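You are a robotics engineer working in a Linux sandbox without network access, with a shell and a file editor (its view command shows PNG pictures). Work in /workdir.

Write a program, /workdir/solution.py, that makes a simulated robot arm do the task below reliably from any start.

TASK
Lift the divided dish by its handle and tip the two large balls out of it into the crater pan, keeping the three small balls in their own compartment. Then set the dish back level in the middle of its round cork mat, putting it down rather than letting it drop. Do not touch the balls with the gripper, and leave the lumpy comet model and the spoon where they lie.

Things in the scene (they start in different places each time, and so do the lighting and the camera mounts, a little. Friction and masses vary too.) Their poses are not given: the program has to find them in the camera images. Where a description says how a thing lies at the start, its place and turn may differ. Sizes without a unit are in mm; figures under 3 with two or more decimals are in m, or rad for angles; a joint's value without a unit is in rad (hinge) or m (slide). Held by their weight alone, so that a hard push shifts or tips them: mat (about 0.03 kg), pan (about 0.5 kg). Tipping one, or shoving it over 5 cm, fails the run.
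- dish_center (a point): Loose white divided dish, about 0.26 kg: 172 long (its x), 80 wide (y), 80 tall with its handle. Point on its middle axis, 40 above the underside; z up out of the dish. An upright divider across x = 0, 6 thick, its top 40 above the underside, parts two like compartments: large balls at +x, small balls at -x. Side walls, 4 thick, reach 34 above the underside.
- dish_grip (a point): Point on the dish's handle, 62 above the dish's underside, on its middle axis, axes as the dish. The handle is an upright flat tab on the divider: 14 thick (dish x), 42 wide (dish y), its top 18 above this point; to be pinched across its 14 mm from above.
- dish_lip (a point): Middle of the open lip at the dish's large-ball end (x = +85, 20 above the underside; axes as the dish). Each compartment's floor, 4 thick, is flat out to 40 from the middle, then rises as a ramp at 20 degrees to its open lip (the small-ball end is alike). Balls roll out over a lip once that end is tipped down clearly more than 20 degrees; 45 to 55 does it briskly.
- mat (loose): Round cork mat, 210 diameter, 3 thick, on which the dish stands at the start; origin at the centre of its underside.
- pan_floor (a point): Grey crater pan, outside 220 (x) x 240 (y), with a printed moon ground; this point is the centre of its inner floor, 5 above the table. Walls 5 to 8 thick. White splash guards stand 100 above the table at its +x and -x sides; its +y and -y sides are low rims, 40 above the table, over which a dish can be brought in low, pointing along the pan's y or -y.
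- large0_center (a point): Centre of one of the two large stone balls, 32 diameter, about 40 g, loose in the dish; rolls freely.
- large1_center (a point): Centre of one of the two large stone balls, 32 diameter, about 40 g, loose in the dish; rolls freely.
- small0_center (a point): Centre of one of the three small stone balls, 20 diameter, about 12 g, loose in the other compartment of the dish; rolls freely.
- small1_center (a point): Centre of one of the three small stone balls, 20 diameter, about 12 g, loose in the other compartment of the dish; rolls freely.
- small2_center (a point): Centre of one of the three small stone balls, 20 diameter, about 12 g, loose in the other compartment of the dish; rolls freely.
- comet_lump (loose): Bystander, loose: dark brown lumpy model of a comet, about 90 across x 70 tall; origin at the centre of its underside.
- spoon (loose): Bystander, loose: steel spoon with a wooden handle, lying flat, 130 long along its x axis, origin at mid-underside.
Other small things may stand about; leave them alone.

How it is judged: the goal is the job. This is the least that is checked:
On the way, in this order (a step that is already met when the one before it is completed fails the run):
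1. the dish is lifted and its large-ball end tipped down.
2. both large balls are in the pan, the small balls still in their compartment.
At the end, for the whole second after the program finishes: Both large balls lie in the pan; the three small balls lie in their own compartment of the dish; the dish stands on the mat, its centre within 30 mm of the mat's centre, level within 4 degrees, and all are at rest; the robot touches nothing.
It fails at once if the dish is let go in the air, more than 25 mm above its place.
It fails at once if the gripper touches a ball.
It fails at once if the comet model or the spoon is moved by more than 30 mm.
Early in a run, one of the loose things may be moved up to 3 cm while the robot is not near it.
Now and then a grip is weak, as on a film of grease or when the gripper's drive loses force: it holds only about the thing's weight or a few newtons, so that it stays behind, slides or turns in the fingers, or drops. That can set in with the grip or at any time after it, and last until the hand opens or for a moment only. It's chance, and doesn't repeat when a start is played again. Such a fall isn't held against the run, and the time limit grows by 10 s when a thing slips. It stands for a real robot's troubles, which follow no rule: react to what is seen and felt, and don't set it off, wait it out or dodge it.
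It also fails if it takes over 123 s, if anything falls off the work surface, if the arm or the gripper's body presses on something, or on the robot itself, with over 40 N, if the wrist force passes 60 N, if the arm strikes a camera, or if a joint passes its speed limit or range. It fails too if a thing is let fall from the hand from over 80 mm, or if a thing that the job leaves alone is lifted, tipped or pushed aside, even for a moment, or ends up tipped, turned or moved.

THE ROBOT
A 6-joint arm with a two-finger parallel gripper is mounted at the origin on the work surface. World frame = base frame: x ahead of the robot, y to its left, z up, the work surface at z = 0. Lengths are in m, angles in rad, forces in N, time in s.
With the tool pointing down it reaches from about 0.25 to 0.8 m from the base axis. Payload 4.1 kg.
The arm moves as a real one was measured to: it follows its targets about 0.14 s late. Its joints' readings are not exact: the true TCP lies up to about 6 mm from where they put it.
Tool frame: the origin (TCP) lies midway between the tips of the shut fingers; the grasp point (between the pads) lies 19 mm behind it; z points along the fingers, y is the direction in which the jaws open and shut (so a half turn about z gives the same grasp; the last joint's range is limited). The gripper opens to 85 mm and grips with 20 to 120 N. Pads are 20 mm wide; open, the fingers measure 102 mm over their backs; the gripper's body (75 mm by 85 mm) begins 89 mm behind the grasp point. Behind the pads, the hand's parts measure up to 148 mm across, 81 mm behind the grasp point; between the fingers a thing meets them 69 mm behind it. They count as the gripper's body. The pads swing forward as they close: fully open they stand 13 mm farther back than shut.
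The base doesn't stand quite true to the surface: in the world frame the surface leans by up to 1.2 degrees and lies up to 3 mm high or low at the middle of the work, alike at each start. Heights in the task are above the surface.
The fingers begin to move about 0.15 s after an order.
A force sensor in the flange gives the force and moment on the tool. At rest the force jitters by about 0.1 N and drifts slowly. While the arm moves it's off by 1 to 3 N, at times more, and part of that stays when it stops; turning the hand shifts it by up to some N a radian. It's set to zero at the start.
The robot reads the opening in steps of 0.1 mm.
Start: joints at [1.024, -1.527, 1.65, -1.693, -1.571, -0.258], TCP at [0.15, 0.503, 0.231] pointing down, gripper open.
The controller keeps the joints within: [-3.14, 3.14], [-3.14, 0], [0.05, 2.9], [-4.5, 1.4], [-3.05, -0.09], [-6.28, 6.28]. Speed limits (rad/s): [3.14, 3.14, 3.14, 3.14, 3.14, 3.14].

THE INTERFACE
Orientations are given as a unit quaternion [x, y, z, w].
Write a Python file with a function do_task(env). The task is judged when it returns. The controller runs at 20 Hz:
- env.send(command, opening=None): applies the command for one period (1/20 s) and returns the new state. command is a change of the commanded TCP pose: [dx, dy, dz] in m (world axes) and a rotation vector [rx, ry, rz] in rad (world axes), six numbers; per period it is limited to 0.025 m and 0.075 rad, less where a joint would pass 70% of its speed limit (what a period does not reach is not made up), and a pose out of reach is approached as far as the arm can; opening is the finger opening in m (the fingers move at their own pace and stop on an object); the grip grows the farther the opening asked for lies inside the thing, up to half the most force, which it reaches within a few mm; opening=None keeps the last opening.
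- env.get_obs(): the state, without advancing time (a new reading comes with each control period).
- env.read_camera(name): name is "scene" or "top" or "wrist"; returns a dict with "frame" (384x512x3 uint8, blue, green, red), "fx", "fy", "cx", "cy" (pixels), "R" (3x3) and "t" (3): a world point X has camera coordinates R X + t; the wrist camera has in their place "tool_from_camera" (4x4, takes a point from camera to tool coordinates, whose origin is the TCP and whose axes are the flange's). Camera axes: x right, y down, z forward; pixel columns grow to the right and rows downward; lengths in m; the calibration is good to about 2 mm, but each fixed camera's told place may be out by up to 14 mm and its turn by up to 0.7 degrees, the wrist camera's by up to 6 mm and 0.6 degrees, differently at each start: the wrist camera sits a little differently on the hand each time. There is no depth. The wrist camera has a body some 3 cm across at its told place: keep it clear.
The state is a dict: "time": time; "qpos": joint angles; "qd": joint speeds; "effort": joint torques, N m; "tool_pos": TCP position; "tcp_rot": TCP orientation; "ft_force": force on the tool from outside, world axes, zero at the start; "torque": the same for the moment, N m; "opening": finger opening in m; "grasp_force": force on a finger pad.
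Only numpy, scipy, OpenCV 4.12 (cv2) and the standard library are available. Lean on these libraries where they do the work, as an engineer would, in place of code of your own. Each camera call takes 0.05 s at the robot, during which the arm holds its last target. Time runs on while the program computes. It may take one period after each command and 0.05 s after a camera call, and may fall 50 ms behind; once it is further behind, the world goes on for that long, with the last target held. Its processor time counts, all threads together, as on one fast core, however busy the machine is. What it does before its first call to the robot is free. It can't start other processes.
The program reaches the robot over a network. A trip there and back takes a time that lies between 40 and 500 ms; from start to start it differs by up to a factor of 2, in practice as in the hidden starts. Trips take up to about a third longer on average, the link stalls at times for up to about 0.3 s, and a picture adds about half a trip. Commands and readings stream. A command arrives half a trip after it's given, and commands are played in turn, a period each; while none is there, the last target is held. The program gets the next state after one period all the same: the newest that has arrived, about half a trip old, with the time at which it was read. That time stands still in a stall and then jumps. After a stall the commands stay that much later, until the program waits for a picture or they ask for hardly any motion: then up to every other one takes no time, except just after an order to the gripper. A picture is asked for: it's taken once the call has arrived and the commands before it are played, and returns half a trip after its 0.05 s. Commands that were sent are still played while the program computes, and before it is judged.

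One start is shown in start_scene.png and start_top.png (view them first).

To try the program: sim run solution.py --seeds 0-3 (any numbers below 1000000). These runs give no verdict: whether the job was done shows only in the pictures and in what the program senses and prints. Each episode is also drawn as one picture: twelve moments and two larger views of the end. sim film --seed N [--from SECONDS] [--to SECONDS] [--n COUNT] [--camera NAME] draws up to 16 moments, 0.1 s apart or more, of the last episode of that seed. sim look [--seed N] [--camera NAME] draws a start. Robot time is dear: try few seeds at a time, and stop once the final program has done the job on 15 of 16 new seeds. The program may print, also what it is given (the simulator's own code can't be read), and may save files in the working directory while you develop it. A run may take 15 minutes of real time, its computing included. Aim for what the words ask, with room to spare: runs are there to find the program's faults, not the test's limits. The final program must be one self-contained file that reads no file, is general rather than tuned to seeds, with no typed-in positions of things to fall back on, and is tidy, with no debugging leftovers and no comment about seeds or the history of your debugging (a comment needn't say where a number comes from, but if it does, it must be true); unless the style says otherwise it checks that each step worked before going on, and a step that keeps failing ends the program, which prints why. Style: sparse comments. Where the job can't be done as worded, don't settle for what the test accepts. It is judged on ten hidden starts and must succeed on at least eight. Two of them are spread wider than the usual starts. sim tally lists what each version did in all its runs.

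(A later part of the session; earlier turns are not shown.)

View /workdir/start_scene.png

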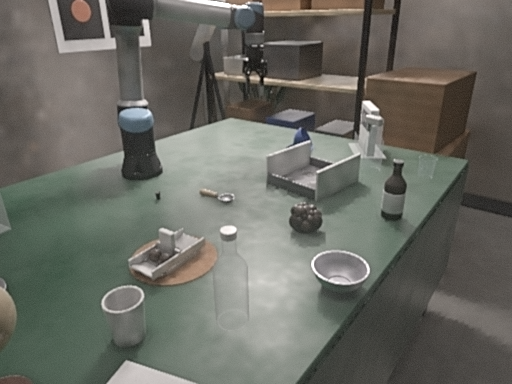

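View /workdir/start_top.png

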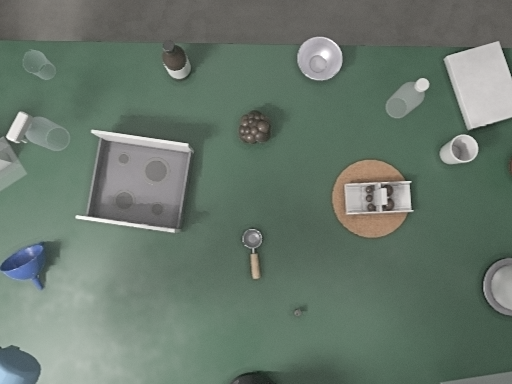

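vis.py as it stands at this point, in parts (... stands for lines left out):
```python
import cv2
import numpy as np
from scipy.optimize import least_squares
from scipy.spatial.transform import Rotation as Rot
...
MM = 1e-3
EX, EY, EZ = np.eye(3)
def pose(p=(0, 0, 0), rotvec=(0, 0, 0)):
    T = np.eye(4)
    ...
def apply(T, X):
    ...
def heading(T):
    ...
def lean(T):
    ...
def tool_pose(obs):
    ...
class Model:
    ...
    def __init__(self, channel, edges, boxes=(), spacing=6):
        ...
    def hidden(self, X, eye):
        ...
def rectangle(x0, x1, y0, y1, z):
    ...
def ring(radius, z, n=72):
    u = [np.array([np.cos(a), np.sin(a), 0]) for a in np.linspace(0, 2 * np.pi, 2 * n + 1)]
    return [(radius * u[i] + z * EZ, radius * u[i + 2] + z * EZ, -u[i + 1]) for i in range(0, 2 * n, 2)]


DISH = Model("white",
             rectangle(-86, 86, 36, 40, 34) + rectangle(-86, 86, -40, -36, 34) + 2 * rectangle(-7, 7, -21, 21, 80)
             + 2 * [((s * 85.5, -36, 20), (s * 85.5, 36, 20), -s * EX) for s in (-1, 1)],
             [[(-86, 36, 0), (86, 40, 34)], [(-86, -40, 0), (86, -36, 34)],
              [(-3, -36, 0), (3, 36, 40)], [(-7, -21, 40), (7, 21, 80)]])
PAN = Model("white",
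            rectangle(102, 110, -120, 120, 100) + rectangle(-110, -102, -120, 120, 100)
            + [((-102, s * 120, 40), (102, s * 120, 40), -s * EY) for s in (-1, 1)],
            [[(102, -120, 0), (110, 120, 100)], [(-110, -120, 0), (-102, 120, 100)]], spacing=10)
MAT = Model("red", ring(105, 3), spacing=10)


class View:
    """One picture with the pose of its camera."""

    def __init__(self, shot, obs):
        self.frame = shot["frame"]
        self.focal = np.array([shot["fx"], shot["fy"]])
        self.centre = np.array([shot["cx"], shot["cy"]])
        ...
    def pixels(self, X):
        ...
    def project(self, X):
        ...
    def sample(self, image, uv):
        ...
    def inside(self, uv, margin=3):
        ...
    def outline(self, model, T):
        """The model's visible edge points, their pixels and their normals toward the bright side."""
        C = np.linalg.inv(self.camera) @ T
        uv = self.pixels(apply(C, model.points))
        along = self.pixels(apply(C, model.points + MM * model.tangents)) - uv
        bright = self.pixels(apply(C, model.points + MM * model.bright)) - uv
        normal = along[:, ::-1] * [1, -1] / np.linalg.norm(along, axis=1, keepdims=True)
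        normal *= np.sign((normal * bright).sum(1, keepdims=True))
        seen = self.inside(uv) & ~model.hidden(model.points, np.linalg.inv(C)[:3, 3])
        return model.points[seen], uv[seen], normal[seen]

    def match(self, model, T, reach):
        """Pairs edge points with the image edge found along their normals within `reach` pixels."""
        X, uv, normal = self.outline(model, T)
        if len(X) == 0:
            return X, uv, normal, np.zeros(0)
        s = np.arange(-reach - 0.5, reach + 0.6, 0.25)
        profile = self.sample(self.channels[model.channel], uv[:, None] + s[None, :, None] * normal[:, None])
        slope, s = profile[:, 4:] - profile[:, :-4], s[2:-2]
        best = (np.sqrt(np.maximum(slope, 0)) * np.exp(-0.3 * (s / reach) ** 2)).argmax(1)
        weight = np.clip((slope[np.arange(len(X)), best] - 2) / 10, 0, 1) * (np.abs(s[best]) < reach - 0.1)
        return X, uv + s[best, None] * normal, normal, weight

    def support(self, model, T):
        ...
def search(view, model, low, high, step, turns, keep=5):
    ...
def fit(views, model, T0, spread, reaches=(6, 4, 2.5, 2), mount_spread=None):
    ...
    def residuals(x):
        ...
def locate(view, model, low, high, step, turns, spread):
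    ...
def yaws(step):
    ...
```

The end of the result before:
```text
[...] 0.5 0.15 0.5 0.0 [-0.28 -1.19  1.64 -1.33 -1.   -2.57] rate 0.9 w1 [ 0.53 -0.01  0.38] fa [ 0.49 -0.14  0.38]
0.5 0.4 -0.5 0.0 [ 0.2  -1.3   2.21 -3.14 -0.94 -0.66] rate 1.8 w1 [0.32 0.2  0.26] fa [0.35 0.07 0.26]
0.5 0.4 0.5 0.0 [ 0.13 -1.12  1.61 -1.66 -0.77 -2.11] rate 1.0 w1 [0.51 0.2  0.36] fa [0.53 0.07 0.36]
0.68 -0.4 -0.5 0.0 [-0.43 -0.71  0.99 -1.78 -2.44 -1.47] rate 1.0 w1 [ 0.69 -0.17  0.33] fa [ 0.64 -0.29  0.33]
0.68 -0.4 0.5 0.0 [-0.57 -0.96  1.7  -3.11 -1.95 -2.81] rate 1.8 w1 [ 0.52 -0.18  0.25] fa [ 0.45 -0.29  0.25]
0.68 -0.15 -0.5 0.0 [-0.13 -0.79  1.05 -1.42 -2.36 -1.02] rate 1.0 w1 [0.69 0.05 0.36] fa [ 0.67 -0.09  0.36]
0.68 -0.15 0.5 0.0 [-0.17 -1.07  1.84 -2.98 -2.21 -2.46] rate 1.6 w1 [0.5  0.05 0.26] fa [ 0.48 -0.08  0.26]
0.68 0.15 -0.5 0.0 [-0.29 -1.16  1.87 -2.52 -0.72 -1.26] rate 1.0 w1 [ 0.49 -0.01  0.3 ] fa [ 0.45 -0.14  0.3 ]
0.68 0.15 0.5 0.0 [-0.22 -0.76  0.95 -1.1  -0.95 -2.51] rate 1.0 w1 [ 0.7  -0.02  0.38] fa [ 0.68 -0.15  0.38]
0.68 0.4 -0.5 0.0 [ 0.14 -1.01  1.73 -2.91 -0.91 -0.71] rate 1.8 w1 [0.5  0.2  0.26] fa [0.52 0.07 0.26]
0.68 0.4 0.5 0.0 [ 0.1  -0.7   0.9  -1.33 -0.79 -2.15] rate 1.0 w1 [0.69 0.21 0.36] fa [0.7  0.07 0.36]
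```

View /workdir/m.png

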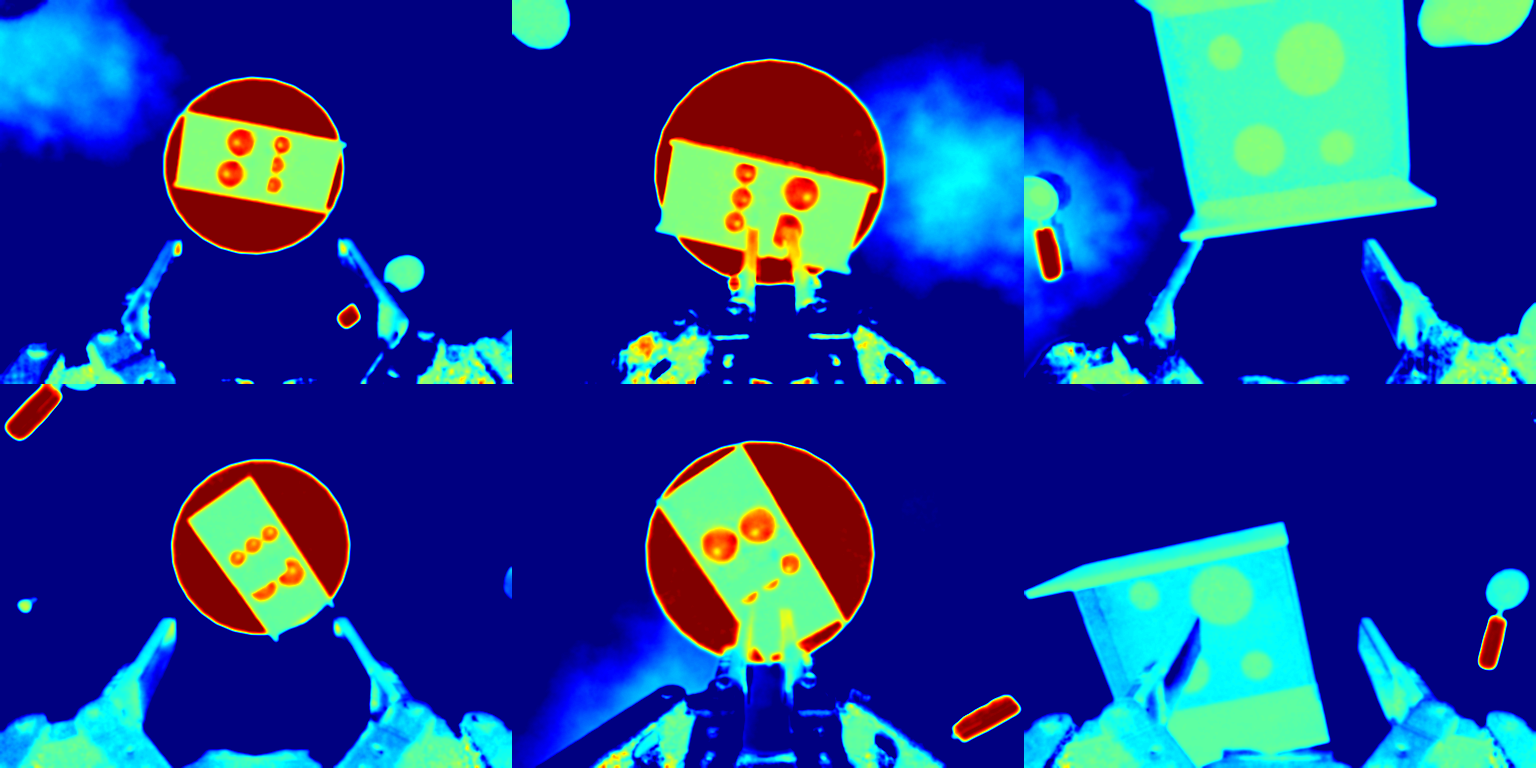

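```bash
cd /workdir; cat > solution.py <<'E'
"""Tips the two large balls out of the divided dish into the pan and sets the dish back on its mat.

Poses are 4x4 matrices. Those of the dish, mat and pan have their origin in the middle of the underside.
"""
import cv2
import numpy as np
from scipy.ndimage import convolve1d
from scipy.optimize import least_squares
from scipy.spatial.transform import Rotation as Rot

cv2.setNumThreads(1)

MM = 1e-3
PERIOD = 0.05
EX, EY, EZ = np.eye(3)

GRIP_HEIGHT = 0.049  # fingertips above the dish's underside; the large balls reach 0.036
HANDLE_TOP = 0.080
APPROACH_OPENING = 0.045
LOW_CARRY = 0.066  # clears the pan's rims and the spoon
HIGH_CARRY = 0.128  # clears the splash guards and the comet
POUR_TILT = np.radians(50)
POUR_HEIGHT = 0.027  # the dish's lowest corner above the table at full tilt
ATTEMPTS = 5

# Pose priors for edge fitting: x, y, z in m, then turns about them in rad.
ON_TABLE = [0.03, 0.03, 1e-4, 1e-3, 1e-3, 0.2]
UPRIGHT = [0.02, 0.02, 0.01, 0.015, 0.015, 0.1]
FREE = [0.02, 0.02, 0.02, 0.15, 0.15, 0.15]
PINCHED = [0.001, 0.005, 0.01, 0.1, 0.03, 0.02]
MOUNT = [0.003] * 3 + [0.006] * 3


class Failure(Exception):
    """The job cannot go on."""


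class Retry(Exception):
    """The dish has to be found and gripped anew."""


# ---------------------------------------------------------------- geometry

def pose(p=(0, 0, 0), rotvec=(0, 0, 0)):
    T = np.eye(4)
    T[:3, :3] = Rot.from_rotvec(rotvec).as_matrix()
    T[:3, 3] = p
    return T


inv = np.linalg.inv
norm = np.linalg.norm
DOWN = pose(rotvec=np.pi * EX)
HALF_TURN = pose(rotvec=np.pi * EZ)
CORNERS = MM * np.array([(x, y, 0) for x in (-86, 86) for y in (-40, 40)])


def apply(T, X):
    return X @ T[:3, :3].T + T[:3, 3]


def rotvec_of(T):
    return Rot.from_matrix(T[:3, :3]).as_rotvec()


def heading(T):
    return np.arctan2(T[1, 0], T[0, 0])


def lean(T):
    return np.arccos(np.clip(T[2, 2], -1, 1))


def wrap(angle):
    return (angle + np.pi) % (2 * np.pi) - np.pi


def level(p, yaw):
    return pose(p, yaw * EZ)


def raised(T, dz):
    return pose(dz * EZ) @ T


def lowest(dish):
    return apply(dish, CORNERS)[:, 2].min()


def tool_pose(obs):
    return pose(obs["tool_pos"], Rot.from_quat(obs["tcp_rot"]).as_rotvec())


# ---------------------------------------------------------------- vision

class Model:
    """Points on a thing's edges (given in mm), each with its tangent and the way to its brighter side."""

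    def __init__(self, channel, edges, boxes=(), spacing=6):
        self.channel = channel
        rows = []
        for a, b, bright in edges:
            a, b = np.array(a, float), np.array(b, float)
            n = max(1, round(norm(b - a) / spacing))
            rows += [(MM * (a + (b - a) * (i + 0.5) / n), (b - a) / norm(b - a), bright) for i in range(n)]
        self.points, self.tangents, self.bright = np.array(rows).transpose(1, 0, 2)
        self.boxes = MM * np.array(boxes, float).reshape(-1, 2, 3)

    def hidden(self, eye):
        X = self.points[:, None, None]
        t = (self.boxes - X) / (eye - X + 1e-9)
        near, far = t.min(2).max(2), t.max(2).min(2)
        return (far > np.maximum(near, 0) + 3e-3).any(1)


def rectangle(x0, x1, y0, y1, z):
    return [((x0, y0, z), (x1, y0, z), EY), ((x0, y1, z), (x1, y1, z), -EY),
            ((x0, y0, z), (x0, y1, z), EX), ((x1, y0, z), (x1, y1, z), -EX)]


def ring(radius, z, n=72):
    u = [np.array([np.cos(a), np.sin(a), 0]) for a in np.linspace(0, 2 * np.pi, 2 * n + 1)]
    return [(radius * u[i] + z * EZ, radius * u[i + 2] + z * EZ, -u[i + 1]) for i in range(0, 2 * n, 2)]


# The handle and the lips count twice, as they alone fix the dish along its length.
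DISH = Model("white",
             rectangle(-86, 86, 36, 40, 34) + rectangle(-86, 86, -40, -36, 34)
             + 2 * rectangle(-7, 7, -21, 21, 80)
             + 2 * [((s * 85.5, -36, 20), (s * 85.5, 36, 20), -s * EX) for s in (-1, 1)],
             [[(-86, 36, 0), (86, 40, 34)], [(-86, -40, 0), (86, -36, 34)],
              [(-3, -36, 0), (3, 36, 40)], [(-7, -21, 40), (7, 21, 80)]])
PAN = Model("white",
            rectangle(102, 110, -120, 120, 100) + rectangle(-110, -102, -120, 120, 100)
            + [((-102, s * 120, 40), (102, s * 120, 40), -s * EY) for s in (-1, 1)],
            [[(102, -120, 0), (110, 120, 100)], [(-110, -120, 0), (-102, 120, 100)]], spacing=10)
MAT = Model("red", ring(105, 3), spacing=10)


class View:
    """One picture with the pose of its camera."""

    def __init__(self, shot, told, mount=np.eye(4)):
        self.focal = np.array([shot["fx"], shot["fy"]])
        self.centre = np.array([shot["cx"], shot["cy"]])
        self.size = np.array(shot["frame"].shape[1::-1])
        self.told = told
        self.camera = told @ mount
        bgr = shot["frame"].astype(np.float32)
        _, green, red = cv2.split(cv2.GaussianBlur(bgr, (0, 0), 1.0))
        self.channels = {"white": cv2.GaussianBlur(bgr.min(2), (0, 0), 0.7),
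                         "red": 2 * (red - green),
                         "hue": (red - green) / (red + green + 10)}

    def pixels(self, X):
        return X[..., :2] / X[..., 2:] * self.focal + self.centre

    def sample(self, channel, uv):
        return cv2.remap(self.channels[channel], uv.astype(np.float32), None, cv2.INTER_LINEAR,
                         borderMode=cv2.BORDER_REPLICATE)

    def plan(self, T, xs, ys, z):
        """The hue over a grid in the plane z of frame T; red and brown are positive, green is negative."""
        X = np.stack(np.meshgrid(xs, ys, [z]), -1)[:, :, 0]
        return self.sample("hue", self.pixels(apply(inv(self.camera) @ T, X)))

    def outline(self, model, T):
        """The model's visible edge points, their pixels and their normals toward the bright side."""
        C = inv(self.camera) @ T
        uv = self.pixels(apply(C, model.points))
        along = self.pixels(apply(C, model.points + MM * model.tangents)) - uv
        bright = self.pixels(apply(C, model.points + MM * model.bright)) - uv
        normal = along[:, ::-1] * [1, -1] / norm(along, axis=1, keepdims=True)
        normal *= np.sign((normal * bright).sum(1, keepdims=True))
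        seen = ((uv > 3) & (uv < self.size - 4)).all(1) & ~model.hidden(inv(C)[:3, 3])
        return model.points[seen], uv[seen], normal[seen]

    def match(self, model, T, reach):
        """Pairs edge points with the image edge found along their normals within `reach` pixels."""
        X, uv, normal = self.outline(model, T)
        if len(X) == 0:
            return X, uv, normal, np.zeros(0)
        s = np.arange(-reach - 0.5, reach + 0.6, 0.25)
        profile = self.sample(model.channel, uv[:, None] + s[:, None] * normal[:, None])
        slope, s = profile[:, 4:] - profile[:, :-4], s[2:-2]
        best = (np.sqrt(np.maximum(slope, 0)) * np.exp(-0.3 * (s / reach) ** 2)).argmax(1)
        weight = np.clip((slope[np.arange(len(X)), best] - 2) / 10, 0, 1) * (np.abs(s[best]) < reach - 0.1)
        return X, uv + s[best, None] * normal, normal, weight

    def support(self, model, T):
        """The share of the model's edges that the picture bears out."""
        weight = self.match(model, T, 1.5)[3]
        return weight.sum() / max(len(weight), 0.6 * len(model.points))


def search(view, model, base, span, step, turns, keep=5):
    """The best distinct poses base * shift * turn, with shifts on a grid within +-span."""
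    axes = [step * np.arange(-round(s / step), round(s / step) + 1) for s in span]
    shifts = np.stack(np.meshgrid(*axes), -1).reshape(-1, 3)
    C = inv(view.camera) @ base
    origins = apply(C, shifts).astype(np.float32)
    slack = max(1, round(0.6 * step * view.focal[0] / C[2, 3]))
    gx, gy = [cv2.Sobel(view.channels[model.channel], cv2.CV_32F, *d) / 8 for d in ((1, 0), (0, 1))]
    size = np.hypot(gx, gy) + 1e-3
    maps = []
    for a in np.arange(16) * np.pi / 8:
        aligned = np.clip((gx * float(np.cos(a)) + gy * float(np.sin(a))) / size, 0, 1)
        response = cv2.dilate(cv2.pow(aligned, 6) * size / (size + 8), np.ones((2 * slack + 1,) * 2, np.uint8))
        maps.append(cv2.blur(response, (3, 3)))
    thin = max(1, len(model.points) // 60)
    scores = np.zeros((len(turns), len(shifts)), np.float32)
    for row, turn in zip(scores, turns):
        X, _, normal = view.outline(model, base @ turn)
        bins = np.round(np.arctan2(normal[:, 1], normal[:, 0]) * 8 / np.pi).astype(int) % 16
        for offset, k in zip(apply(turn, X[::thin]) @ C[:3, :3].T, bins[::thin]):
            uv = view.pixels(origins + offset.astype(np.float32)).astype(np.float32)
            row += cv2.remap(maps[k], uv[None], None, cv2.INTER_NEAREST)[0]
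    found = []
    for _ in range(keep):
        i, j = np.unravel_index(scores.argmax(), scores.shape)
        found.append(base @ pose(shifts[j]) @ turns[i])
        scores[max(i - 1, 0):i + 2, norm(shifts - shifts[j], axis=1) < 2.5 * step] = -1
    return found


def fit(views, model, start, prior, reaches=(6, 4, 2.5, 2), calibrate=False):
    """Refines a pose on the edges. With `calibrate`, it also corrects the camera poses in the views."""
    sigma = np.array(prior + MOUNT if calibrate else prior)
    x = np.zeros(len(sigma))

    def unpack(x):
        d = x * sigma
        cameras = [view.told @ pose(d[6:9], d[9:]) if calibrate else view.camera for view in views]
        return start @ pose(d[:3], d[3:6]), cameras

    def residuals(x, matches, scale):
        T, cameras = unpack(x)
        errors = np.concatenate([weight * ((view.pixels(apply(inv(camera) @ T, X)) - uv) * normal).sum(1)
                                 for view, camera, (X, uv, normal, weight) in zip(views, cameras, matches)])
        return np.r_[np.sign(errors) * np.sqrt(np.log1p((errors / scale) ** 2)), 2 * x]

    T = start
    for reach in reaches:
        matches = [view.match(model, T, reach) for view in views]
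        x = least_squares(residuals, x, method="lm", ftol=1e-3, max_nfev=6 * (len(x) + 1),
                          args=(matches, 0.3 * reach)).x
        T, cameras = unpack(x)
        for view, camera in zip(views, cameras):
            view.camera = camera
    return T


def locate(view, model, base, span, step, turns, prior, least=0.6):
    """The pose that best explains the picture, or None if too few of its edges show."""
    fits = [fit([view], model, T, prior) for T in search(view, model, base, span, step, turns)]
    support, T = max(((view.support(model, T), T) for T in fits), key=lambda pair: pair[0])
    return T if support >= least else None


def yaws(limit, step):
    return [level((0, 0, 0), a) for a in np.radians(np.arange(-limit, limit + 1, step))]


def ball_mask(view, T, x_range, y_range, z):
    """Where brown balls show against a neutral ground, at 1 mm a pixel."""
    hue = view.plan(T, MM * np.arange(*x_range), MM * np.arange(*y_range), MM * z)
    mask = (hue > np.percentile(hue, 30) + 0.028).astype(np.uint8)
    return cv2.morphologyEx(mask, cv2.MORPH_OPEN, np.ones((5, 5), np.uint8))


def compartment_masks(view, dish):
    return [ball_mask(view, T, (3, 72), (-35, 36), 18) for T in (dish, dish @ HALF_TURN)]


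def ball_count(mask, radius):
    return int(mask.sum() / (np.pi * radius ** 2) + 0.5)


def bulky_points(view, mat, pan):
    """Places on the table, other than the mat and the pan, taken by something wider than the spoon."""
    xs, ys = np.arange(0.15, 0.85, 0.004), np.arange(-0.55, 0.55, 0.004)
    hue = view.plan(np.eye(4), xs, ys, 0.035)
    X = np.stack(np.meshgrid(xs, ys, [0]), -1)[:, :, 0]
    known = (norm(X - mat[:3, 3], axis=2) < 0.12) | (np.abs(apply(inv(pan), X)[..., :2]) < 0.14).all(2)
    mask = ((hue > 0.2 * np.median(hue)) & ~known).astype(np.uint8)
    mask = cv2.morphologyEx(mask, cv2.MORPH_CLOSE, np.ones((3, 3), np.uint8))
    mask = cv2.morphologyEx(mask, cv2.MORPH_OPEN, cv2.getStructuringElement(cv2.MORPH_ELLIPSE, (17, 17)))
    return X[mask > 0]


# ---------------------------------------------------------------- motion

class Arm:
    """Streams smooth moves and keeps track of the commanded tool pose."""

    def __init__(self, env):
        self.env = env
        self.obs = env.get_obs()
        self.target = tool_pose(self.obs)
        self.holding = False

    def step(self, T=None, opening=None):
        T = self.target if T is None else T
        self.obs = self.env.send(np.r_[T[:3, 3] - self.target[:3, 3], rotvec_of(T @ inv(self.target))], opening)
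        self.target = T
        if self.holding and self.obs["opening"] < 0.007:
            raise Retry("the dish slipped out of the fingers")

    def wait(self, seconds):
        """Waits on the robot's clock and returns the mean vertical force."""
        end, forces = self.obs["time"] + seconds - 1e-3, []
        while self.obs["time"] < end:
            self.step()
            forces.append(self.obs["ft_force"][2])
        return np.mean(forces)

    def path(self, goals, speed=0.2, rate=1.1, blend=0.7):
        """Tool poses, one a period, through the goals with the corners rounded."""
        knots, times = [], [0]
        for T in [self.target, *goals]:
            yaw = heading(T)
            tilt = rotvec_of(level((0, 0, 0), -yaw) @ T @ DOWN)
            if knots:
                yaw = knots[-1][3] + wrap(yaw - knots[-1][3])
                last_joint = self.obs["qpos"][5] - (yaw - knots[0][3])
                yaw += 2 * np.pi * np.sign(last_joint) * (abs(last_joint) > 4.8)
            knots.append(np.r_[T[:3, 3], yaw, tilt])
        for d in np.diff(knots, axis=0):
            times.append(times[-1] + max(norm(d[:3]) / speed, norm(d[3:]) / rate, 1e-3))
        t = np.arange(-blend / 2, times[-1] + blend / 2 + PERIOD, PERIOD)
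        samples = np.column_stack([np.interp(t, times, column) for column in np.transpose(knots)])
        window = np.hanning(2 * int(blend / 2 / PERIOD) + 1)
        samples = convolve1d(samples, window / window.sum(), axis=0, mode="nearest")
        return [level(s[:3], s[3]) @ pose(rotvec=s[4:]) @ DOWN for s in samples[1:]]

    def settle(self):
        """Waits for the arm to stand at its target; says whether it got there."""
        end = self.obs["time"] + 2.0
        while self.obs["time"] < end:
            self.step()
            error = inv(self.target) @ tool_pose(self.obs)
            if norm(error[:3, 3]) < 0.001 and norm(rotvec_of(error)) < 0.004 and norm(self.obs["qd"]) < 0.02:
                return True
        self.target = tool_pose(self.obs)
        return False

    def move(self, *goals, opening=None, max_push=None, **pace):
        for _ in range(2):
            start, force = self.target, self.obs["ft_force"]
            for T in self.path(goals, **pace):
                self.step(T, opening)
                if max_push and norm(self.obs["ft_force"] - force) > max_push:
                    self.move(start)
                    raise Retry("the hand met something")
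            if self.settle():
                return
            goals = goals[-1:]
        if norm(self.target[:3, 3] - goals[-1][:3, 3]) > 0.02:
            raise Failure("the arm cannot reach its goal")

    def travel(self, goal, opening=None):
        """Moves the empty hand, swinging round the base on a long way."""
        a, b = self.target[:3, 3], goal[:3, 3]
        goals = [goal]
        if norm(a - b) > 0.2:
            middle = (a + b) / 2
            middle[:2] *= (norm(a[:2]) + norm(b[:2])) / 2 / norm(middle[:2])
            middle[2] = max(a[2], b[2])
            yaw = heading(self.target) + wrap(heading(goal) - heading(self.target)) / 2
            goals.insert(0, level(middle, yaw) @ DOWN)
        self.move(*goals, opening=opening, speed=0.35, rate=1.3)

    def close(self):
        """Shuts the fingers; says whether they hold something as thick as the handle."""
        self.step(opening=0)
        end = self.obs["time"] + 2.5
        while self.obs["time"] < end and self.obs["opening"] > 0.018:
            self.step()
        self.wait(0.4)
        return 0.011 < self.obs["opening"] < 0.018

    def open(self):
        self.holding = False
        self.step(opening=APPROACH_OPENING)
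        end = self.obs["time"] + 3.0
        while self.obs["opening"] < APPROACH_OPENING - 0.005:
            if self.obs["time"] > end:
                raise Failure("the fingers do not open")
            self.step()

    def touch_down(self, depth):
        """Creeps down until the load is felt to rest; says whether it did."""
        hanging = self.wait(0.3)
        for _ in range(round(depth / (0.0018 * PERIOD))):
            self.step(raised(self.target, -0.0018 * PERIOD))
            if self.obs["ft_force"][2] - hanging > 1.8:
                self.wait(0.3)
                if self.wait(0.2) - hanging > 1.8:
                    return True
        return False


# ---------------------------------------------------------------- the job

class Job:
    def __init__(self, env):
        self.env = env
        self.arm = Arm(env)
        self.mount = None  # correction of the wrist camera's told pose
        self.grip = None  # the dish in the tool's frame
        self.dish = self.mat = self.pan = self.bulky = None
        self.upright = True  # whether the dish is known to stand on a flat surface

    def run(self):
        self.survey()
        self.look_at_pan()
        for _ in range(ATTEMPTS):
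            try:
                large = self.inspect_dish()
                self.pick_up()
                if large:
                    self.pour()
                self.carry(self.place_on_mat())
                self.set_down(self.place_on_mat())
                self.check_result()
                return
            except Retry as trouble:
                print(f"{self.arm.obs['time']:.1f} s: {trouble}; trying again")
                self.back_off()
        raise Failure(f"the job is not done after {ATTEMPTS} attempts")

    # -- looking

    def wrist_view(self):
        shot = self.env.read_camera("wrist")
        self.arm.obs = self.env.get_obs()
        told = tool_pose(self.arm.obs) @ shot["tool_from_camera"]
        return View(shot, told) if self.mount is None else View(shot, told, self.mount)

    def hover(self, T, height, yaw, back):
        """Points the hand down near T, drawn back so that the camera is about above it."""
        self.arm.travel(level(T[:3, 3] + height * EZ, yaw) @ pose(-back * EX) @ DOWN, opening=0.085)

    def survey(self):
        table, span = pose((0.52, 0, 0)), (0.32, 0.56, 0)
        for _ in range(3):
            shot = self.env.read_camera("top")
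            view = View(shot, inv(pose(shot["t"], Rot.from_matrix(shot["R"]).as_rotvec())))
            self.mat = locate(view, MAT, table, span, 0.008, [pose()], ON_TABLE, 0.5)
            self.pan = locate(view, PAN, table, span, 0.01, yaws(90, 5), ON_TABLE, 0.5)
            if self.mat is None or self.pan is None:
                continue
            self.dish = locate(view, DISH, raised(self.mat, 0.003), (0.06, 0.06, 0), 0.004, yaws(90, 4), ON_TABLE, 0.5)
            if self.dish is not None:
                self.bulky = bulky_points(view, self.mat, self.pan)
                return
        raise Failure("the top camera does not show the mat, the dish and the pan")

    def look_at_pan(self):
        self.hover(self.pan, 0.28, wrap(2 * heading(self.pan)) / 2, 0.045)
        for _ in range(3):
            view = self.wrist_view()
            pan = locate(view, PAN, self.pan, (0.06, 0.06, 0.012), 0.006, yaws(12, 3), UPRIGHT, 0.5)
            if pan is not None:
                self.pan = level(pan[:3, 3], heading(pan))
                return view
        raise Failure("the wrist camera does not show the pan")

    def look_at_dish(self, yaw):
        """Finds the dish and the mat from straight above the dish, where the handle hides no ball."""
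        self.hover(self.dish, 0.18, yaw, 0.06)
        for _ in range(3):
            view = self.wrist_view()
            dish = locate(view, DISH, self.dish, (0.06, 0.06, 0.01), 0.005, yaws(15, 3),
                          UPRIGHT if self.upright else FREE)
            if dish is not None:
                self.dish = dish
                return view
        self.upright = False
        raise Retry("the dish is not where it was expected")

    def find_fallen_dish(self):
        self.hover(self.dish * [[1], [1], [0], [1]], 0.26, heading(self.arm.target), 0.03)
        base = level(np.r_[self.dish[:2, 3], self.pan[2, 3] + 0.016], heading(self.dish))
        turns = [turn @ pose(rotvec=pitch * EY) for pitch in (-0.3, 0, 0.3) for turn in yaws(42, 6)]
        dish = locate(self.wrist_view(), DISH, base, (0.12, 0.12, 0.016), 0.008, turns, FREE)
        if dish is None or lean(dish) > 0.7:
            raise Failure("the dish has fallen and does not stand where it can be gripped")
        self.dish = dish

    def refit_mat(self, view):
        mat = locate(view, MAT, self.mat, (0.06, 0.06, 0.005), 0.005, [pose()], UPRIGHT, 0.4)
        if mat is not None:
            self.mat = mat
        return mat is not None

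    def inspect_dish(self):
        """Measures the dish from two sides and ends above its handle; says whether it holds large balls."""
        if not self.upright:
            self.find_fallen_dish()
        first = self.look_at_dish(wrap(2 * heading(self.dish)) / 2)
        ahead, behind = compartment_masks(first, self.dish)
        if self.mount is None and behind.sum() > ahead.sum():
            self.dish, ahead, behind = self.dish @ HALF_TURN, behind, ahead
        print(f"the dish holds {ball_count(ahead, 16)} large and {ball_count(behind, 10)} small balls")

        self.arm.move(self.grip_pose(0.125), opening=APPROACH_OPENING, rate=1.3)
        second = self.wrist_view()
        views, prior = [first, second], UPRIGHT if self.upright else FREE
        self.dish = fit(views, DISH, self.dish, prior, (14, 10, 6, 4, 2.5, 2), calibrate=self.mount is None)
        if min(view.support(DISH, self.dish) for view in views) < 0.55:
            raise Retry("the two views of the dish disagree")
        if self.mount is None:
            self.mount = inv(first.told) @ first.camera
            if not self.refit_mat(first):
                raise Failure("the wrist camera does not show the mat")
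        return ahead.sum() > 250

    def look_in_hand(self):
        """Updates how the dish sits in the fingers."""
        view = self.wrist_view()
        tool = tool_pose(self.arm.obs)
        pivot = pose(0.065 * EZ)
        turns = [pivot @ pose(rotvec=(roll, pitch, 0)) @ inv(pivot)
                 for pitch in (-0.15, 0, 0.15) for roll in np.arange(-0.4, 0.41, 0.1)]
        dish = fit([view], DISH, tool @ self.grip, PINCHED)
        if view.support(DISH, dish) < 0.7:
            dish = locate(view, DISH, raised(tool @ self.grip, -0.012), (0.004, 0.012, 0.02), 0.004, turns, FREE, 0.5)
        if dish is not None:
            self.grip = inv(tool) @ dish
        self.dish = tool @ self.grip
        return view

    # -- planning

    def pour_frame(self):
        """The pan's frame turned so that x is the way to pour: the one that suits the wrist best."""
        def cost(T):
            wrist = apply(T, 0.22 * EX)[:2]
            return abs(wrist[1]) + (norm(wrist) < 0.35)
        return min((self.pan @ level((0, 0, 0), s * np.pi / 2) for s in (-1, 1)), key=cost)

    def pour_pose(self, tilt):
        """The dish sinks as it tips, staying over the pan's floor with room ahead of its lip."""
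        height = np.interp(tilt, (0, POUR_TILT), (LOW_CARRY, POUR_HEIGHT))
        return self.pour_frame() @ pose((0.172 * np.cos(tilt) - 0.118, 0, height), tilt * EY) @ pose(-0.086 * EX)

    def grip_pose(self, height):
        """The hand over the handle, turned so that its camera faces away from the base while pouring."""
        side = np.pi / 2 * np.sign(self.pour_frame()[0, 1])
        return self.dish @ level(height * EZ, side) @ DOWN

    def place_on_mat(self):
        place = self.mat @ pose(0.003 * EZ)
        return place @ level((0, 0, 0), heading(inv(place) @ self.dish))

    def clear_when_low(self, tools):
        """Whether the dish keeps away from the splash guards and from anything bulky along a path."""
        y = np.linspace(-0.12, 0.12, 13)
        guards = apply(self.pan, np.array([(x, v, 0) for x in (-0.106, 0.106) for v in y]))
        for tool in tools[::2]:
            for points, margin in ((guards, 0.035), (self.bulky, 0.06)):
                outside = np.abs(apply(inv(tool @ self.grip), points)[:, :2]) - (0.086, 0.04)
                if (norm(np.maximum(outside, 0), axis=1) < margin).any():
                    return False
        return True

    # -- handling

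    def move_dish(self, *goals, **pace):
        self.arm.move(*[T @ inv(self.grip) for T in goals], **pace)
        self.dish = goals[-1]

    def carry(self, goal):
        """Takes the dish to above the goal, low where there is room, since a slip then does less harm."""
        start, frame = self.arm.target @ self.grip, self.pour_frame()
        ground = max(self.pan[2, 3], self.mat[2, 3])
        if norm(goal[:2, 3] - start[:2, 3]) < 0.04 and lean(start) < 0.1 and goal[2, 3] < start[2, 3]:
            return

        def route(height, *via):
            up = raised(start, max(ground + height - lowest(start), 0))
            return [up] + [level(np.r_[T[:2, 3], ground + height], heading(T)) for T in (*via, goal)]

        outer = max((start, goal), key=lambda T: norm(T[:2, 3] - frame[:2, 3]))
        gate = frame @ pose(0.22 * np.sign((inv(frame) @ outer)[0, 3]) * EX)
        for goals in route(LOW_CARRY), route(LOW_CARRY, gate):
            if self.clear_when_low(self.arm.path([T @ inv(self.grip) for T in goals])):
                break
        else:
            goals = route(HIGH_CARRY) + route(LOW_CARRY)[-1:]
        self.move_dish(*goals)

    def grip_is_sound(self):
        pinched = HANDLE_TOP - inv(self.grip)[2, 3]
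        return pinched > 0.02 and self.arm.obs["grasp_force"] > 15

    def pick_up(self):
        grip = self.grip_pose(GRIP_HEIGHT)
        self.arm.move(self.grip_pose(0.1), grip, speed=0.06, blend=0.5, max_push=10)
        if not self.arm.close():
            raise Retry("the fingers missed the handle")
        self.grip = inv(grip) @ self.dish
        self.look_in_hand()
        rest = self.dish
        self.arm.holding = True
        self.move_dish(raised(rest, 0.015), speed=0.05, blend=0.5)
        self.look_in_hand()
        if lowest(self.dish) - lowest(rest) < 0.011 or not self.grip_is_sound():
            self.set_down(rest)
            raise Retry("the dish slid in the fingers as it was lifted")

    def pour(self):
        self.carry(self.pour_pose(0))
        view = self.look_in_hand()
        pan = locate(view, PAN, self.pan, (0.04, 0.04, 0), 0.005, yaws(9, 3), ON_TABLE, 0.45)
        if pan is not None:
            self.pan = pan
        if not self.grip_is_sound():
            self.set_down(raised(self.pour_frame(), 0.005))
            raise Retry("the grip weakened on the way to the pan")
        poses = [self.pour_pose(tilt) for tilt in np.linspace(0, POUR_TILT, 6)]
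        self.move_dish(*poses, speed=0.15, rate=0.8, blend=0.5)
        for _ in range(3):
            view = self.look_in_hand()
            if ball_mask(view, self.dish, (22, 72), (-33, 34), 20).sum() < 150:
                break
        self.move_dish(*poses[::-1], speed=0.15, rate=0.7)

    def set_down(self, place):
        for _ in range(3):
            self.look_in_hand()
            if lowest(inv(place) @ self.dish) < 0.001:
                break
            self.move_dish(raised(place, 0.015), raised(place, 0.003), speed=0.06, blend=0.5)
            if self.arm.touch_down(0.008):
                break
        else:
            raise Failure("the dish does not come to rest on the surface")
        self.dish = self.arm.target @ self.grip
        self.arm.open()
        self.upright = lean(self.dish) < 0.1
        self.arm.move(self.arm.target @ pose(-0.08 * EZ))

    def back_off(self):
        if self.arm.holding:
            self.dish = tool_pose(self.arm.obs) @ self.grip
            self.upright = self.arm.holding = False
            self.arm.move(self.arm.target @ pose(-0.03 * EZ))
        self.arm.open()
        self.arm.move(raised(self.arm.target, max(0.17 - self.arm.target[2, 3], 0)))

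    def when_still(self, masks_of, view):
        """The ball masks once two pictures in a row agree."""
        masks = masks_of(view)
        for _ in range(8):
            before, masks = masks, masks_of(self.wrist_view())
            if sum((a != b).sum() for a, b in zip(before, masks)) < 80:
                break
        return masks

    def check_result(self):
        view = self.look_at_dish(wrap(2 * heading(self.dish)) / 2)
        self.refit_mat(view)
        large, small = self.when_still(lambda view: compartment_masks(view, self.dish), view)
        offset = norm(self.dish[:2, 3] - self.mat[:2, 3])
        if large.sum() > 250:
            raise Retry("a large ball is still in the dish")
        if offset > 0.015:
            raise Retry("the dish is not in the middle of the mat")
        poured, = self.when_still(lambda view: [ball_mask(view, self.pan, (-102, 103), (-114, 115), 21)],
                                  self.look_at_pan())
        counts = ball_count(poured, 16), ball_count(small, 10)
        report = f"{counts[0]} large balls seen in the pan and {counts[1]} small ones in the dish"
        if counts != (2, 3):
            raise Failure(report)
        print(f"Done: {report}, which stands {offset / MM:.0f} mm from the mat's centre")


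def do_task(env):
    try:
        Job(env).run()
    except Failure as failure:
        print(f"Stopped: {failure}")
E
cat > harness.py <<'E'

# ======== dev harness ========
import pickle, glob, os, traceback
FAULT = None
class Rec:
    def __init__(s, env): s.env=env; s.log=[]; s.shots=[]; s.ev=[]; s.phase=''; s.t0=0; s.fault=None; s.fired=False; s.job=None; s.n=0
    def get_obs(s): return s.env.get_obs()
    def send(s,c,opening=None):
        s.n+=1
        if FAULT and not s.fired and s.phase==FAULT[0] and s.n>=FAULT[1]:
            s.fired=True; s.fault=s.n; s.left=FAULT[3]; print('INJECT',s.env.get_obs()['time'])
        if s.fault:
            s.left-=1
            if opening is not None and opening>0: s.fault=None
            elif s.left>0: opening=FAULT[2]
            else: opening=0; s.fault=None
        o=s.env.send(c,opening); s.log.append((s.phase,o)); return o
    def read_camera(s,n):
        c=s.env.read_camera(n); s.shots.append(dict(c,name=n,obs=s.env.get_obs(),phase=s.phase)); return c
_orig=do_task
def do_task(env):
    np.set_printoptions(precision=4,suppress=True,linewidth=150)
    r=Rec(env)
    def wrapm(name):
        f=getattr(Job,name)
        def g(self,*a,**k):
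            old=r.phase; t=self.arm.obs['time']
            if name!='look_in_hand': r.phase=name; r.n=0
            try: res=f(self,*a,**k)
            finally: r.phase=old
            o=self.arm.obs; x=''
            if name=='look_in_hand':
                x=f"tcp_in_dish {inv(self.grip)[:3,3]*1000//.1/10} tilt {np.degrees(self.grip[:2,2]).round(1)} sup {res.support(DISH,self.dish):.2f} gf {o['grasp_force']:.0f} op {o['opening']:.4f} z {self.dish[2,3]:.4f}"
            elif name=='survey': x=f"mat {self.mat[:3,3]} pan {self.pan[:3,3]} {heading(self.pan):.2f} bulky {len(self.bulky)}"
            elif name=='look_at_pan': x=f"pan {self.pan[:3,3]} sup {res.support(PAN,self.pan):.2f}"
            elif name in('inspect_dish','find_fallen_dish'): x=f"dish {self.dish[:3,3]} {self.dish[:2,2]} mat {self.mat[:3,3]} mount {self.mount[:3,3]}"
            elif name=='pour': x=f"pan {self.pan[:3,3]}"
            elif name=='carry': x=f"zmax {max([q['tool_pos'][2] for p,q in r.log if q['time']>t]+[0]):.3f}"
            elif name=='set_down': x=f"z {self.dish[2,3]:.4f} place {a[0][2,3]:.4f}"
            print(f"{t:5.1f}-{o['time']:5.1f} {name} {x}")
            return res
        setattr(Job,name,g)
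    for n in 'survey look_at_pan inspect_dish find_fallen_dish pick_up look_in_hand carry pour set_down back_off check_result'.split(): wrapm(n)
    try: _orig(r)
    except Exception: traceback.print_exc(); print(traceback.format_exc())
    finally:
        fn='data/r%03d.pkl'%len(glob.glob('data/r*.pkl')); pickle.dump((r.shots,r.log),open(fn,'wb')); print(fn)
E
cat > dev.sh <<'E'
#!/bin/bash
# usage: dev.sh seeds [fault]
cat solution.py harness.py > dev.py
[ -n "$2" ] && echo "FAULT = $2" >> dev.py
sim run dev.py --seeds $1
E
cat > sheet.py <<'E'
import sys,pickle,cv2,numpy as np
s,l=pickle.load(open(sys.argv[1],'rb'))
ims=[]
for c in s:
    f=c['frame'].copy(); cv2.putText(f,'%s %.1f'%(c['phase'],c['obs']['time']),(5,20),0,.6,(0,255,255),1); ims.append(f)
if len(sys.argv)>2: ims=ims[int(sys.argv[2]):int(sys.argv[3])]
while len(ims)%4: ims.append(ims[0]*0)
cv2.imwrite('m.png',np.vstack([np.hstack(ims[i:i+4]) for i in range(0,len(ims),4)]))
E
chmod +x dev.sh; ./dev.sh 0; python sheet.py data/r000.pkl
```

View /workdir/m.png

```text
seed 0: ran (65.8 s, 2.02 s of it while the program computed)
  peaks (forces smoothed over 0.04 s; joint_speed as a share of its limit): {'wrist_N': 7.69, 'joint_speed': 0.45}
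  printed:
      0.0-  0.0 survey mat [0.439 0.235 0.   ] pan [ 0.5964 -0.2671  0.    ] 0.15 bulky 754
      0.0-  5.8 look_at_pan pan [ 0.5923 -0.2883  0.0055] sup 1.00
    the dish holds 2 large and 2 small balls
      5.8- 12.4 inspect_dish dish [0.4445 0.2418 0.0126] [ 0.0098 -0.0165] mat [0.4306 0.2337 0.0076] mount [-0.0021 -0.0015 -0.0004]
    15.7 s: the fingers missed the handle; trying again
     15.7- 18.0 back_off 
    the dish holds 2 large and 2 small balls
     18.0- 24.1 inspect_dish dish [0.4441 0.2425 0.0126] [ 0.0067 -0.0198] mat [0.4306 0.2337 0.0076] mount [-0.0021 -0.0015 -0.0004]
    27.3 s: the fingers missed the handle; trying again
     27.3- 29.8 back_off 
    the dish holds 2 large and 2 small balls
     29.8- 35.8 inspect_dish dish [0.4436 0.2431 0.0127] [ 0.0074 -0.0198] mat [0.4306 0.2337 0.0076] mount [-0.0021 -0.0015 -0.0004]
    39.0 s: the fingers missed the handle; trying again
     39.0- 41.3 back_off 
    the dish holds 2 large and 2 small balls
     41.3- 47.2 inspect_dish dish [0.4431 0.2438 0.0126] [ 0.0055 -0.0207] mat [0.4306 0.2337 0.0076] mount [-0.0021 -0.0015 -0.0004]
    50.5 s: the fingers missed the handle; trying again
     50.5- 52.8 back_off 
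    the dish holds 2 large and 2 small balls
     52.8- 58.5 inspect_dish dish [0.4426 0.2445 0.0127] [ 0.0049 -0.0203] mat [0.4306 0.2337 0.0076] mount [-0.0021 -0.0015 -0.0004]
    61.8 s: the fingers missed the handle; trying again
     61.8- 64.2 back_off 
    Stopped: the job is not done after 5 attempts
    data/r000.pkl
seed 0 drawn, picture: /workdir/pics/film_4_0.png
1 run
```

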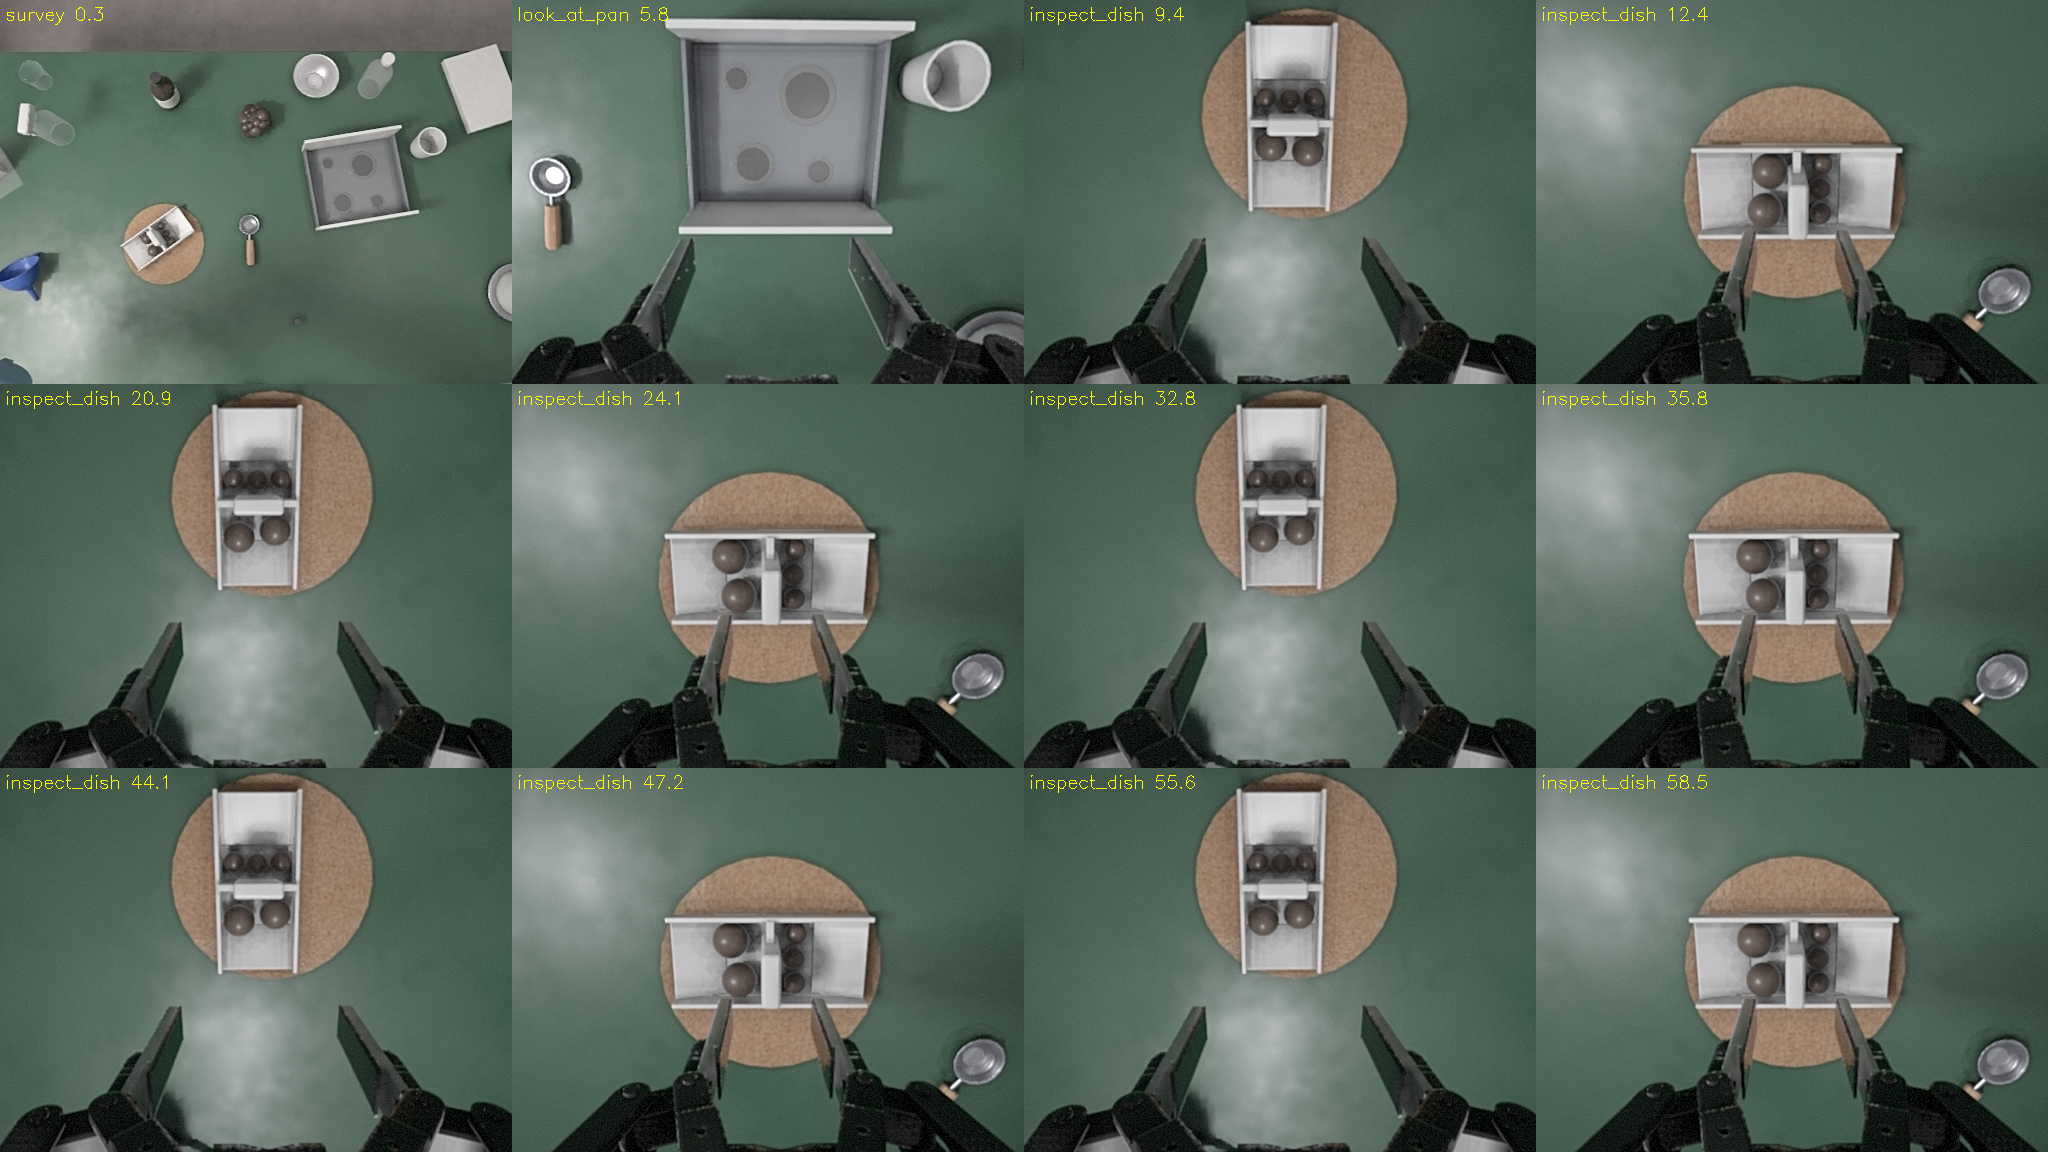

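```bash
cd /workdir; python -c "
import pickle,numpy as np
np.set_printoptions(precision=4,suppress=True,linewidth=150)
s,l=pickle.load(open('data/r000.pkl','rb'))
for p,o in l:
    if 13.8<o['time']<16.5: print(p,round(o['time'],2),o['opening'],round(o['grasp_force'],1),o['ft_force'],o['tool_pos'])
"
```

```text
pick_up 13.82 0.045024 0.0 [ 2.4144 -1.6374  0.2008] [0.4454 0.2404 0.0988]
pick_up 13.86 0.045024 0.0 [ 2.347  -1.469   0.6625] [0.4453 0.2404 0.0969]
pick_up 13.91 0.045024 0.0 [ 2.3758 -1.5858  0.7138] [0.4453 0.2405 0.0939]
pick_up 13.97 0.045024 0.0 [ 1.7075 -1.399   1.5227] [0.4453 0.2405 0.09  ]
pick_up 14.03 0.045024 0.0 [ 2.4445 -1.5789  0.0926] [0.4453 0.2406 0.087 ]
pick_up 14.07 0.045024 0.0 [ 2.9087 -1.2605  0.5869] [0.4452 0.2406 0.084 ]
pick_up 14.12 0.045024 0.0 [ 2.8996 -1.6858  0.5731] [0.4452 0.2407 0.0815]
pick_up 14.16 0.045024 0.0 [ 2.7752 -1.1507  0.3902] [0.4452 0.2407 0.079 ]
pick_up 14.19 0.045024 0.0 [ 2.7674 -1.8454  0.3978] [0.4452 0.2407 0.077 ]
pick_up 14.25 0.045024 0.0 [ 2.8526 -1.5388  0.3451] [0.4451 0.2408 0.0735]
pick_up 14.3 0.045024 0.0 [ 2.7155 -1.3851  0.231 ] [0.4451 0.2408 0.0707]
pick_up 14.37 0.045024 0.0 [ 2.6534 -1.554   0.0803] [0.445  0.2409 0.0674]
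pick_up 14.43 0.045024 0.0 [ 2.7289 -1.9204 -0.0875] [0.445  0.2409 0.0652]
pick_up 14.47 0.045024 0.0 [ 2.9597 -1.8683  0.1094] [0.4449 0.2409 0.0637]
pick_up 14.53 0.045024 0.0 [ 2.7662 -1.7178  0.469 ] [0.4449 0.2409 0.0627]
pick_up 14.57 0.045024 0.0 [ 2.6613 -2.0196  0.3385] [0.4449 0.2409 0.0622]
pick_up 14.62 0.045024 0.0 [ 2.7599 -1.9649  0.1223] [0.4449 0.241  0.0619]
pick_up 14.64 0.045024 0.0 [ 2.6834 -2.092  -0.1351] [0.4449 0.241  0.0618]
pick_up 14.69 0.045024 0.0 [ 2.734  -1.772  -0.0075] [0.4449 0.241  0.0617]
pick_up 14.77 0.045024 0.0 [ 2.8977 -1.7299  0.0323] [0.445  0.241  0.0616]
pick_up 14.82 0.045024 0.0 [ 2.7066 -1.8281  0.0044] [0.445  0.241  0.0616]
pick_up 14.87 0.045024 0.0 [ 2.6829 -1.6568 -0.0583] [0.445  0.241  0.0616]
pick_up 14.92 0.045024 0.0 [ 2.8903 -1.9151 -0.0173] [0.445  0.241  0.0616]
pick_up 14.97 0.045024 0.0 [ 2.7976 -1.7736  0.0113] [0.445  0.241  0.0616]
pick_up 15.03 0.045024 0.0 [ 2.7032 -1.8723  0.0773] [0.445  0.241  0.0616]
pick_up 15.07 0.044488 0.0 [ 2.8123 -1.8137  0.098 ] [0.445  0.241  0.0616]
pick_up 15.12 0.037788 0.0 [ 2.6924 -1.7712  0.0015] [0.445  0.241  0.0616]
pick_up 15.18 0.030284000000000002 0.0 [ 2.771  -1.7667  0.1246] [0.445  0.241  0.0616]
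pick_up 15.22 0.02278 0.0 [ 2.6778 -1.7529  0.2257] [0.445  0.241  0.0616]
pick_up 15.28 0.01541 2.4 [ 3.0983 -2.8173  2.9623] [0.445  0.241  0.0616]
pick_up 15.32 0.010854 60.7 [ 1.2804 -2.81    6.848 ] [0.4452 0.241  0.0619]
pick_up 15.38 0.010854 60.6 [ 1.472  -2.8956  5.502 ] [0.4452 0.241  0.0619]
pick_up 15.41 0.010854 60.6 [ 1.5235 -3.0047  5.6411] [0.4452 0.241  0.0619]
pick_up 15.47 0.010854 60.6 [ 1.4996 -2.9656  5.3635] [0.4452 0.241  0.0619]
pick_up 15.53 0.010854 60.6 [ 1.3642 -2.9324  5.3822] [0.4452 0.241  0.0619]
pick_up 15.53 0.010854 60.6 [ 1.4692 -2.9218  5.4544] [0.4452 0.241  0.0619]
pick_up 15.58 0.010854 60.6 [ 1.5182 -2.8758  5.4688] [0.4452 0.241  0.0619]
pick_up 15.64 0.010854 60.6 [ 1.4716 -2.9827  5.4695] [0.4452 0.241  0.0619]
pick_up 15.72 0.010854 60.6 [ 1.4101 -3.0042  5.4925] [0.4452 0.241  0.0619]
back_off 15.78 0.010854 60.6 [ 1.3916 -2.9002  5.2892] [0.4452 0.241  0.0619]
back_off 15.82 0.010854 60.6 [ 1.4352 -2.9326  5.3131] [0.4452 0.241  0.0619]
back_off 15.88 0.010854 60.6 [ 1.4644 -2.978   5.662 ] [0.4452 0.241  0.0619]
back_off 15.91 0.010854 60.6 [ 1.3831 -2.7169  5.4217] [0.4452 0.241  0.0619]
back_off 15.95 0.010854 60.6 [ 1.5434 -2.7992  5.5479] [0.4452 0.241  0.0619]
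back_off 16.02 0.010854 60.6 [ 1.6062 -3.0668  5.55  ] [0.4452 0.241  0.0619]
back_off 16.07 0.010854 60.6 [ 1.3711 -2.9141  5.5795] [0.4452 0.241  0.0619]
back_off 16.12 0.010854 60.6 [ 1.6565 -2.8971  5.338 ] [0.4452 0.241  0.0619]
back_off 16.17 0.012328 34.3 [ 3.1892 -1.7363 -2.3555] [0.4451 0.241  0.0618]
back_off 16.22 0.019162000000000002 0.0 [ 3.0339 -1.9308  0.0234] [0.445  0.241  0.0616]
back_off 16.27 0.026666000000000002 0.0 [ 3.0482 -2.1924  0.2019] [0.445  0.241  0.0616]
back_off 16.32 0.03551 0.0 [ 2.8848 -2.0064  0.2035] [0.445  0.241  0.0616]
back_off 16.37 0.041674 0.0 [ 3.057  -1.9969  0.2495] [0.445  0.241  0.0616]
back_off 16.4 0.044622 0.0 [ 2.885  -2.0519  0.0127] [0.445  0.241  0.0616]
back_off 16.4 0.044622 0.0 [ 2.885  -2.0519  0.0127] [0.445  0.241  0.0616]
```

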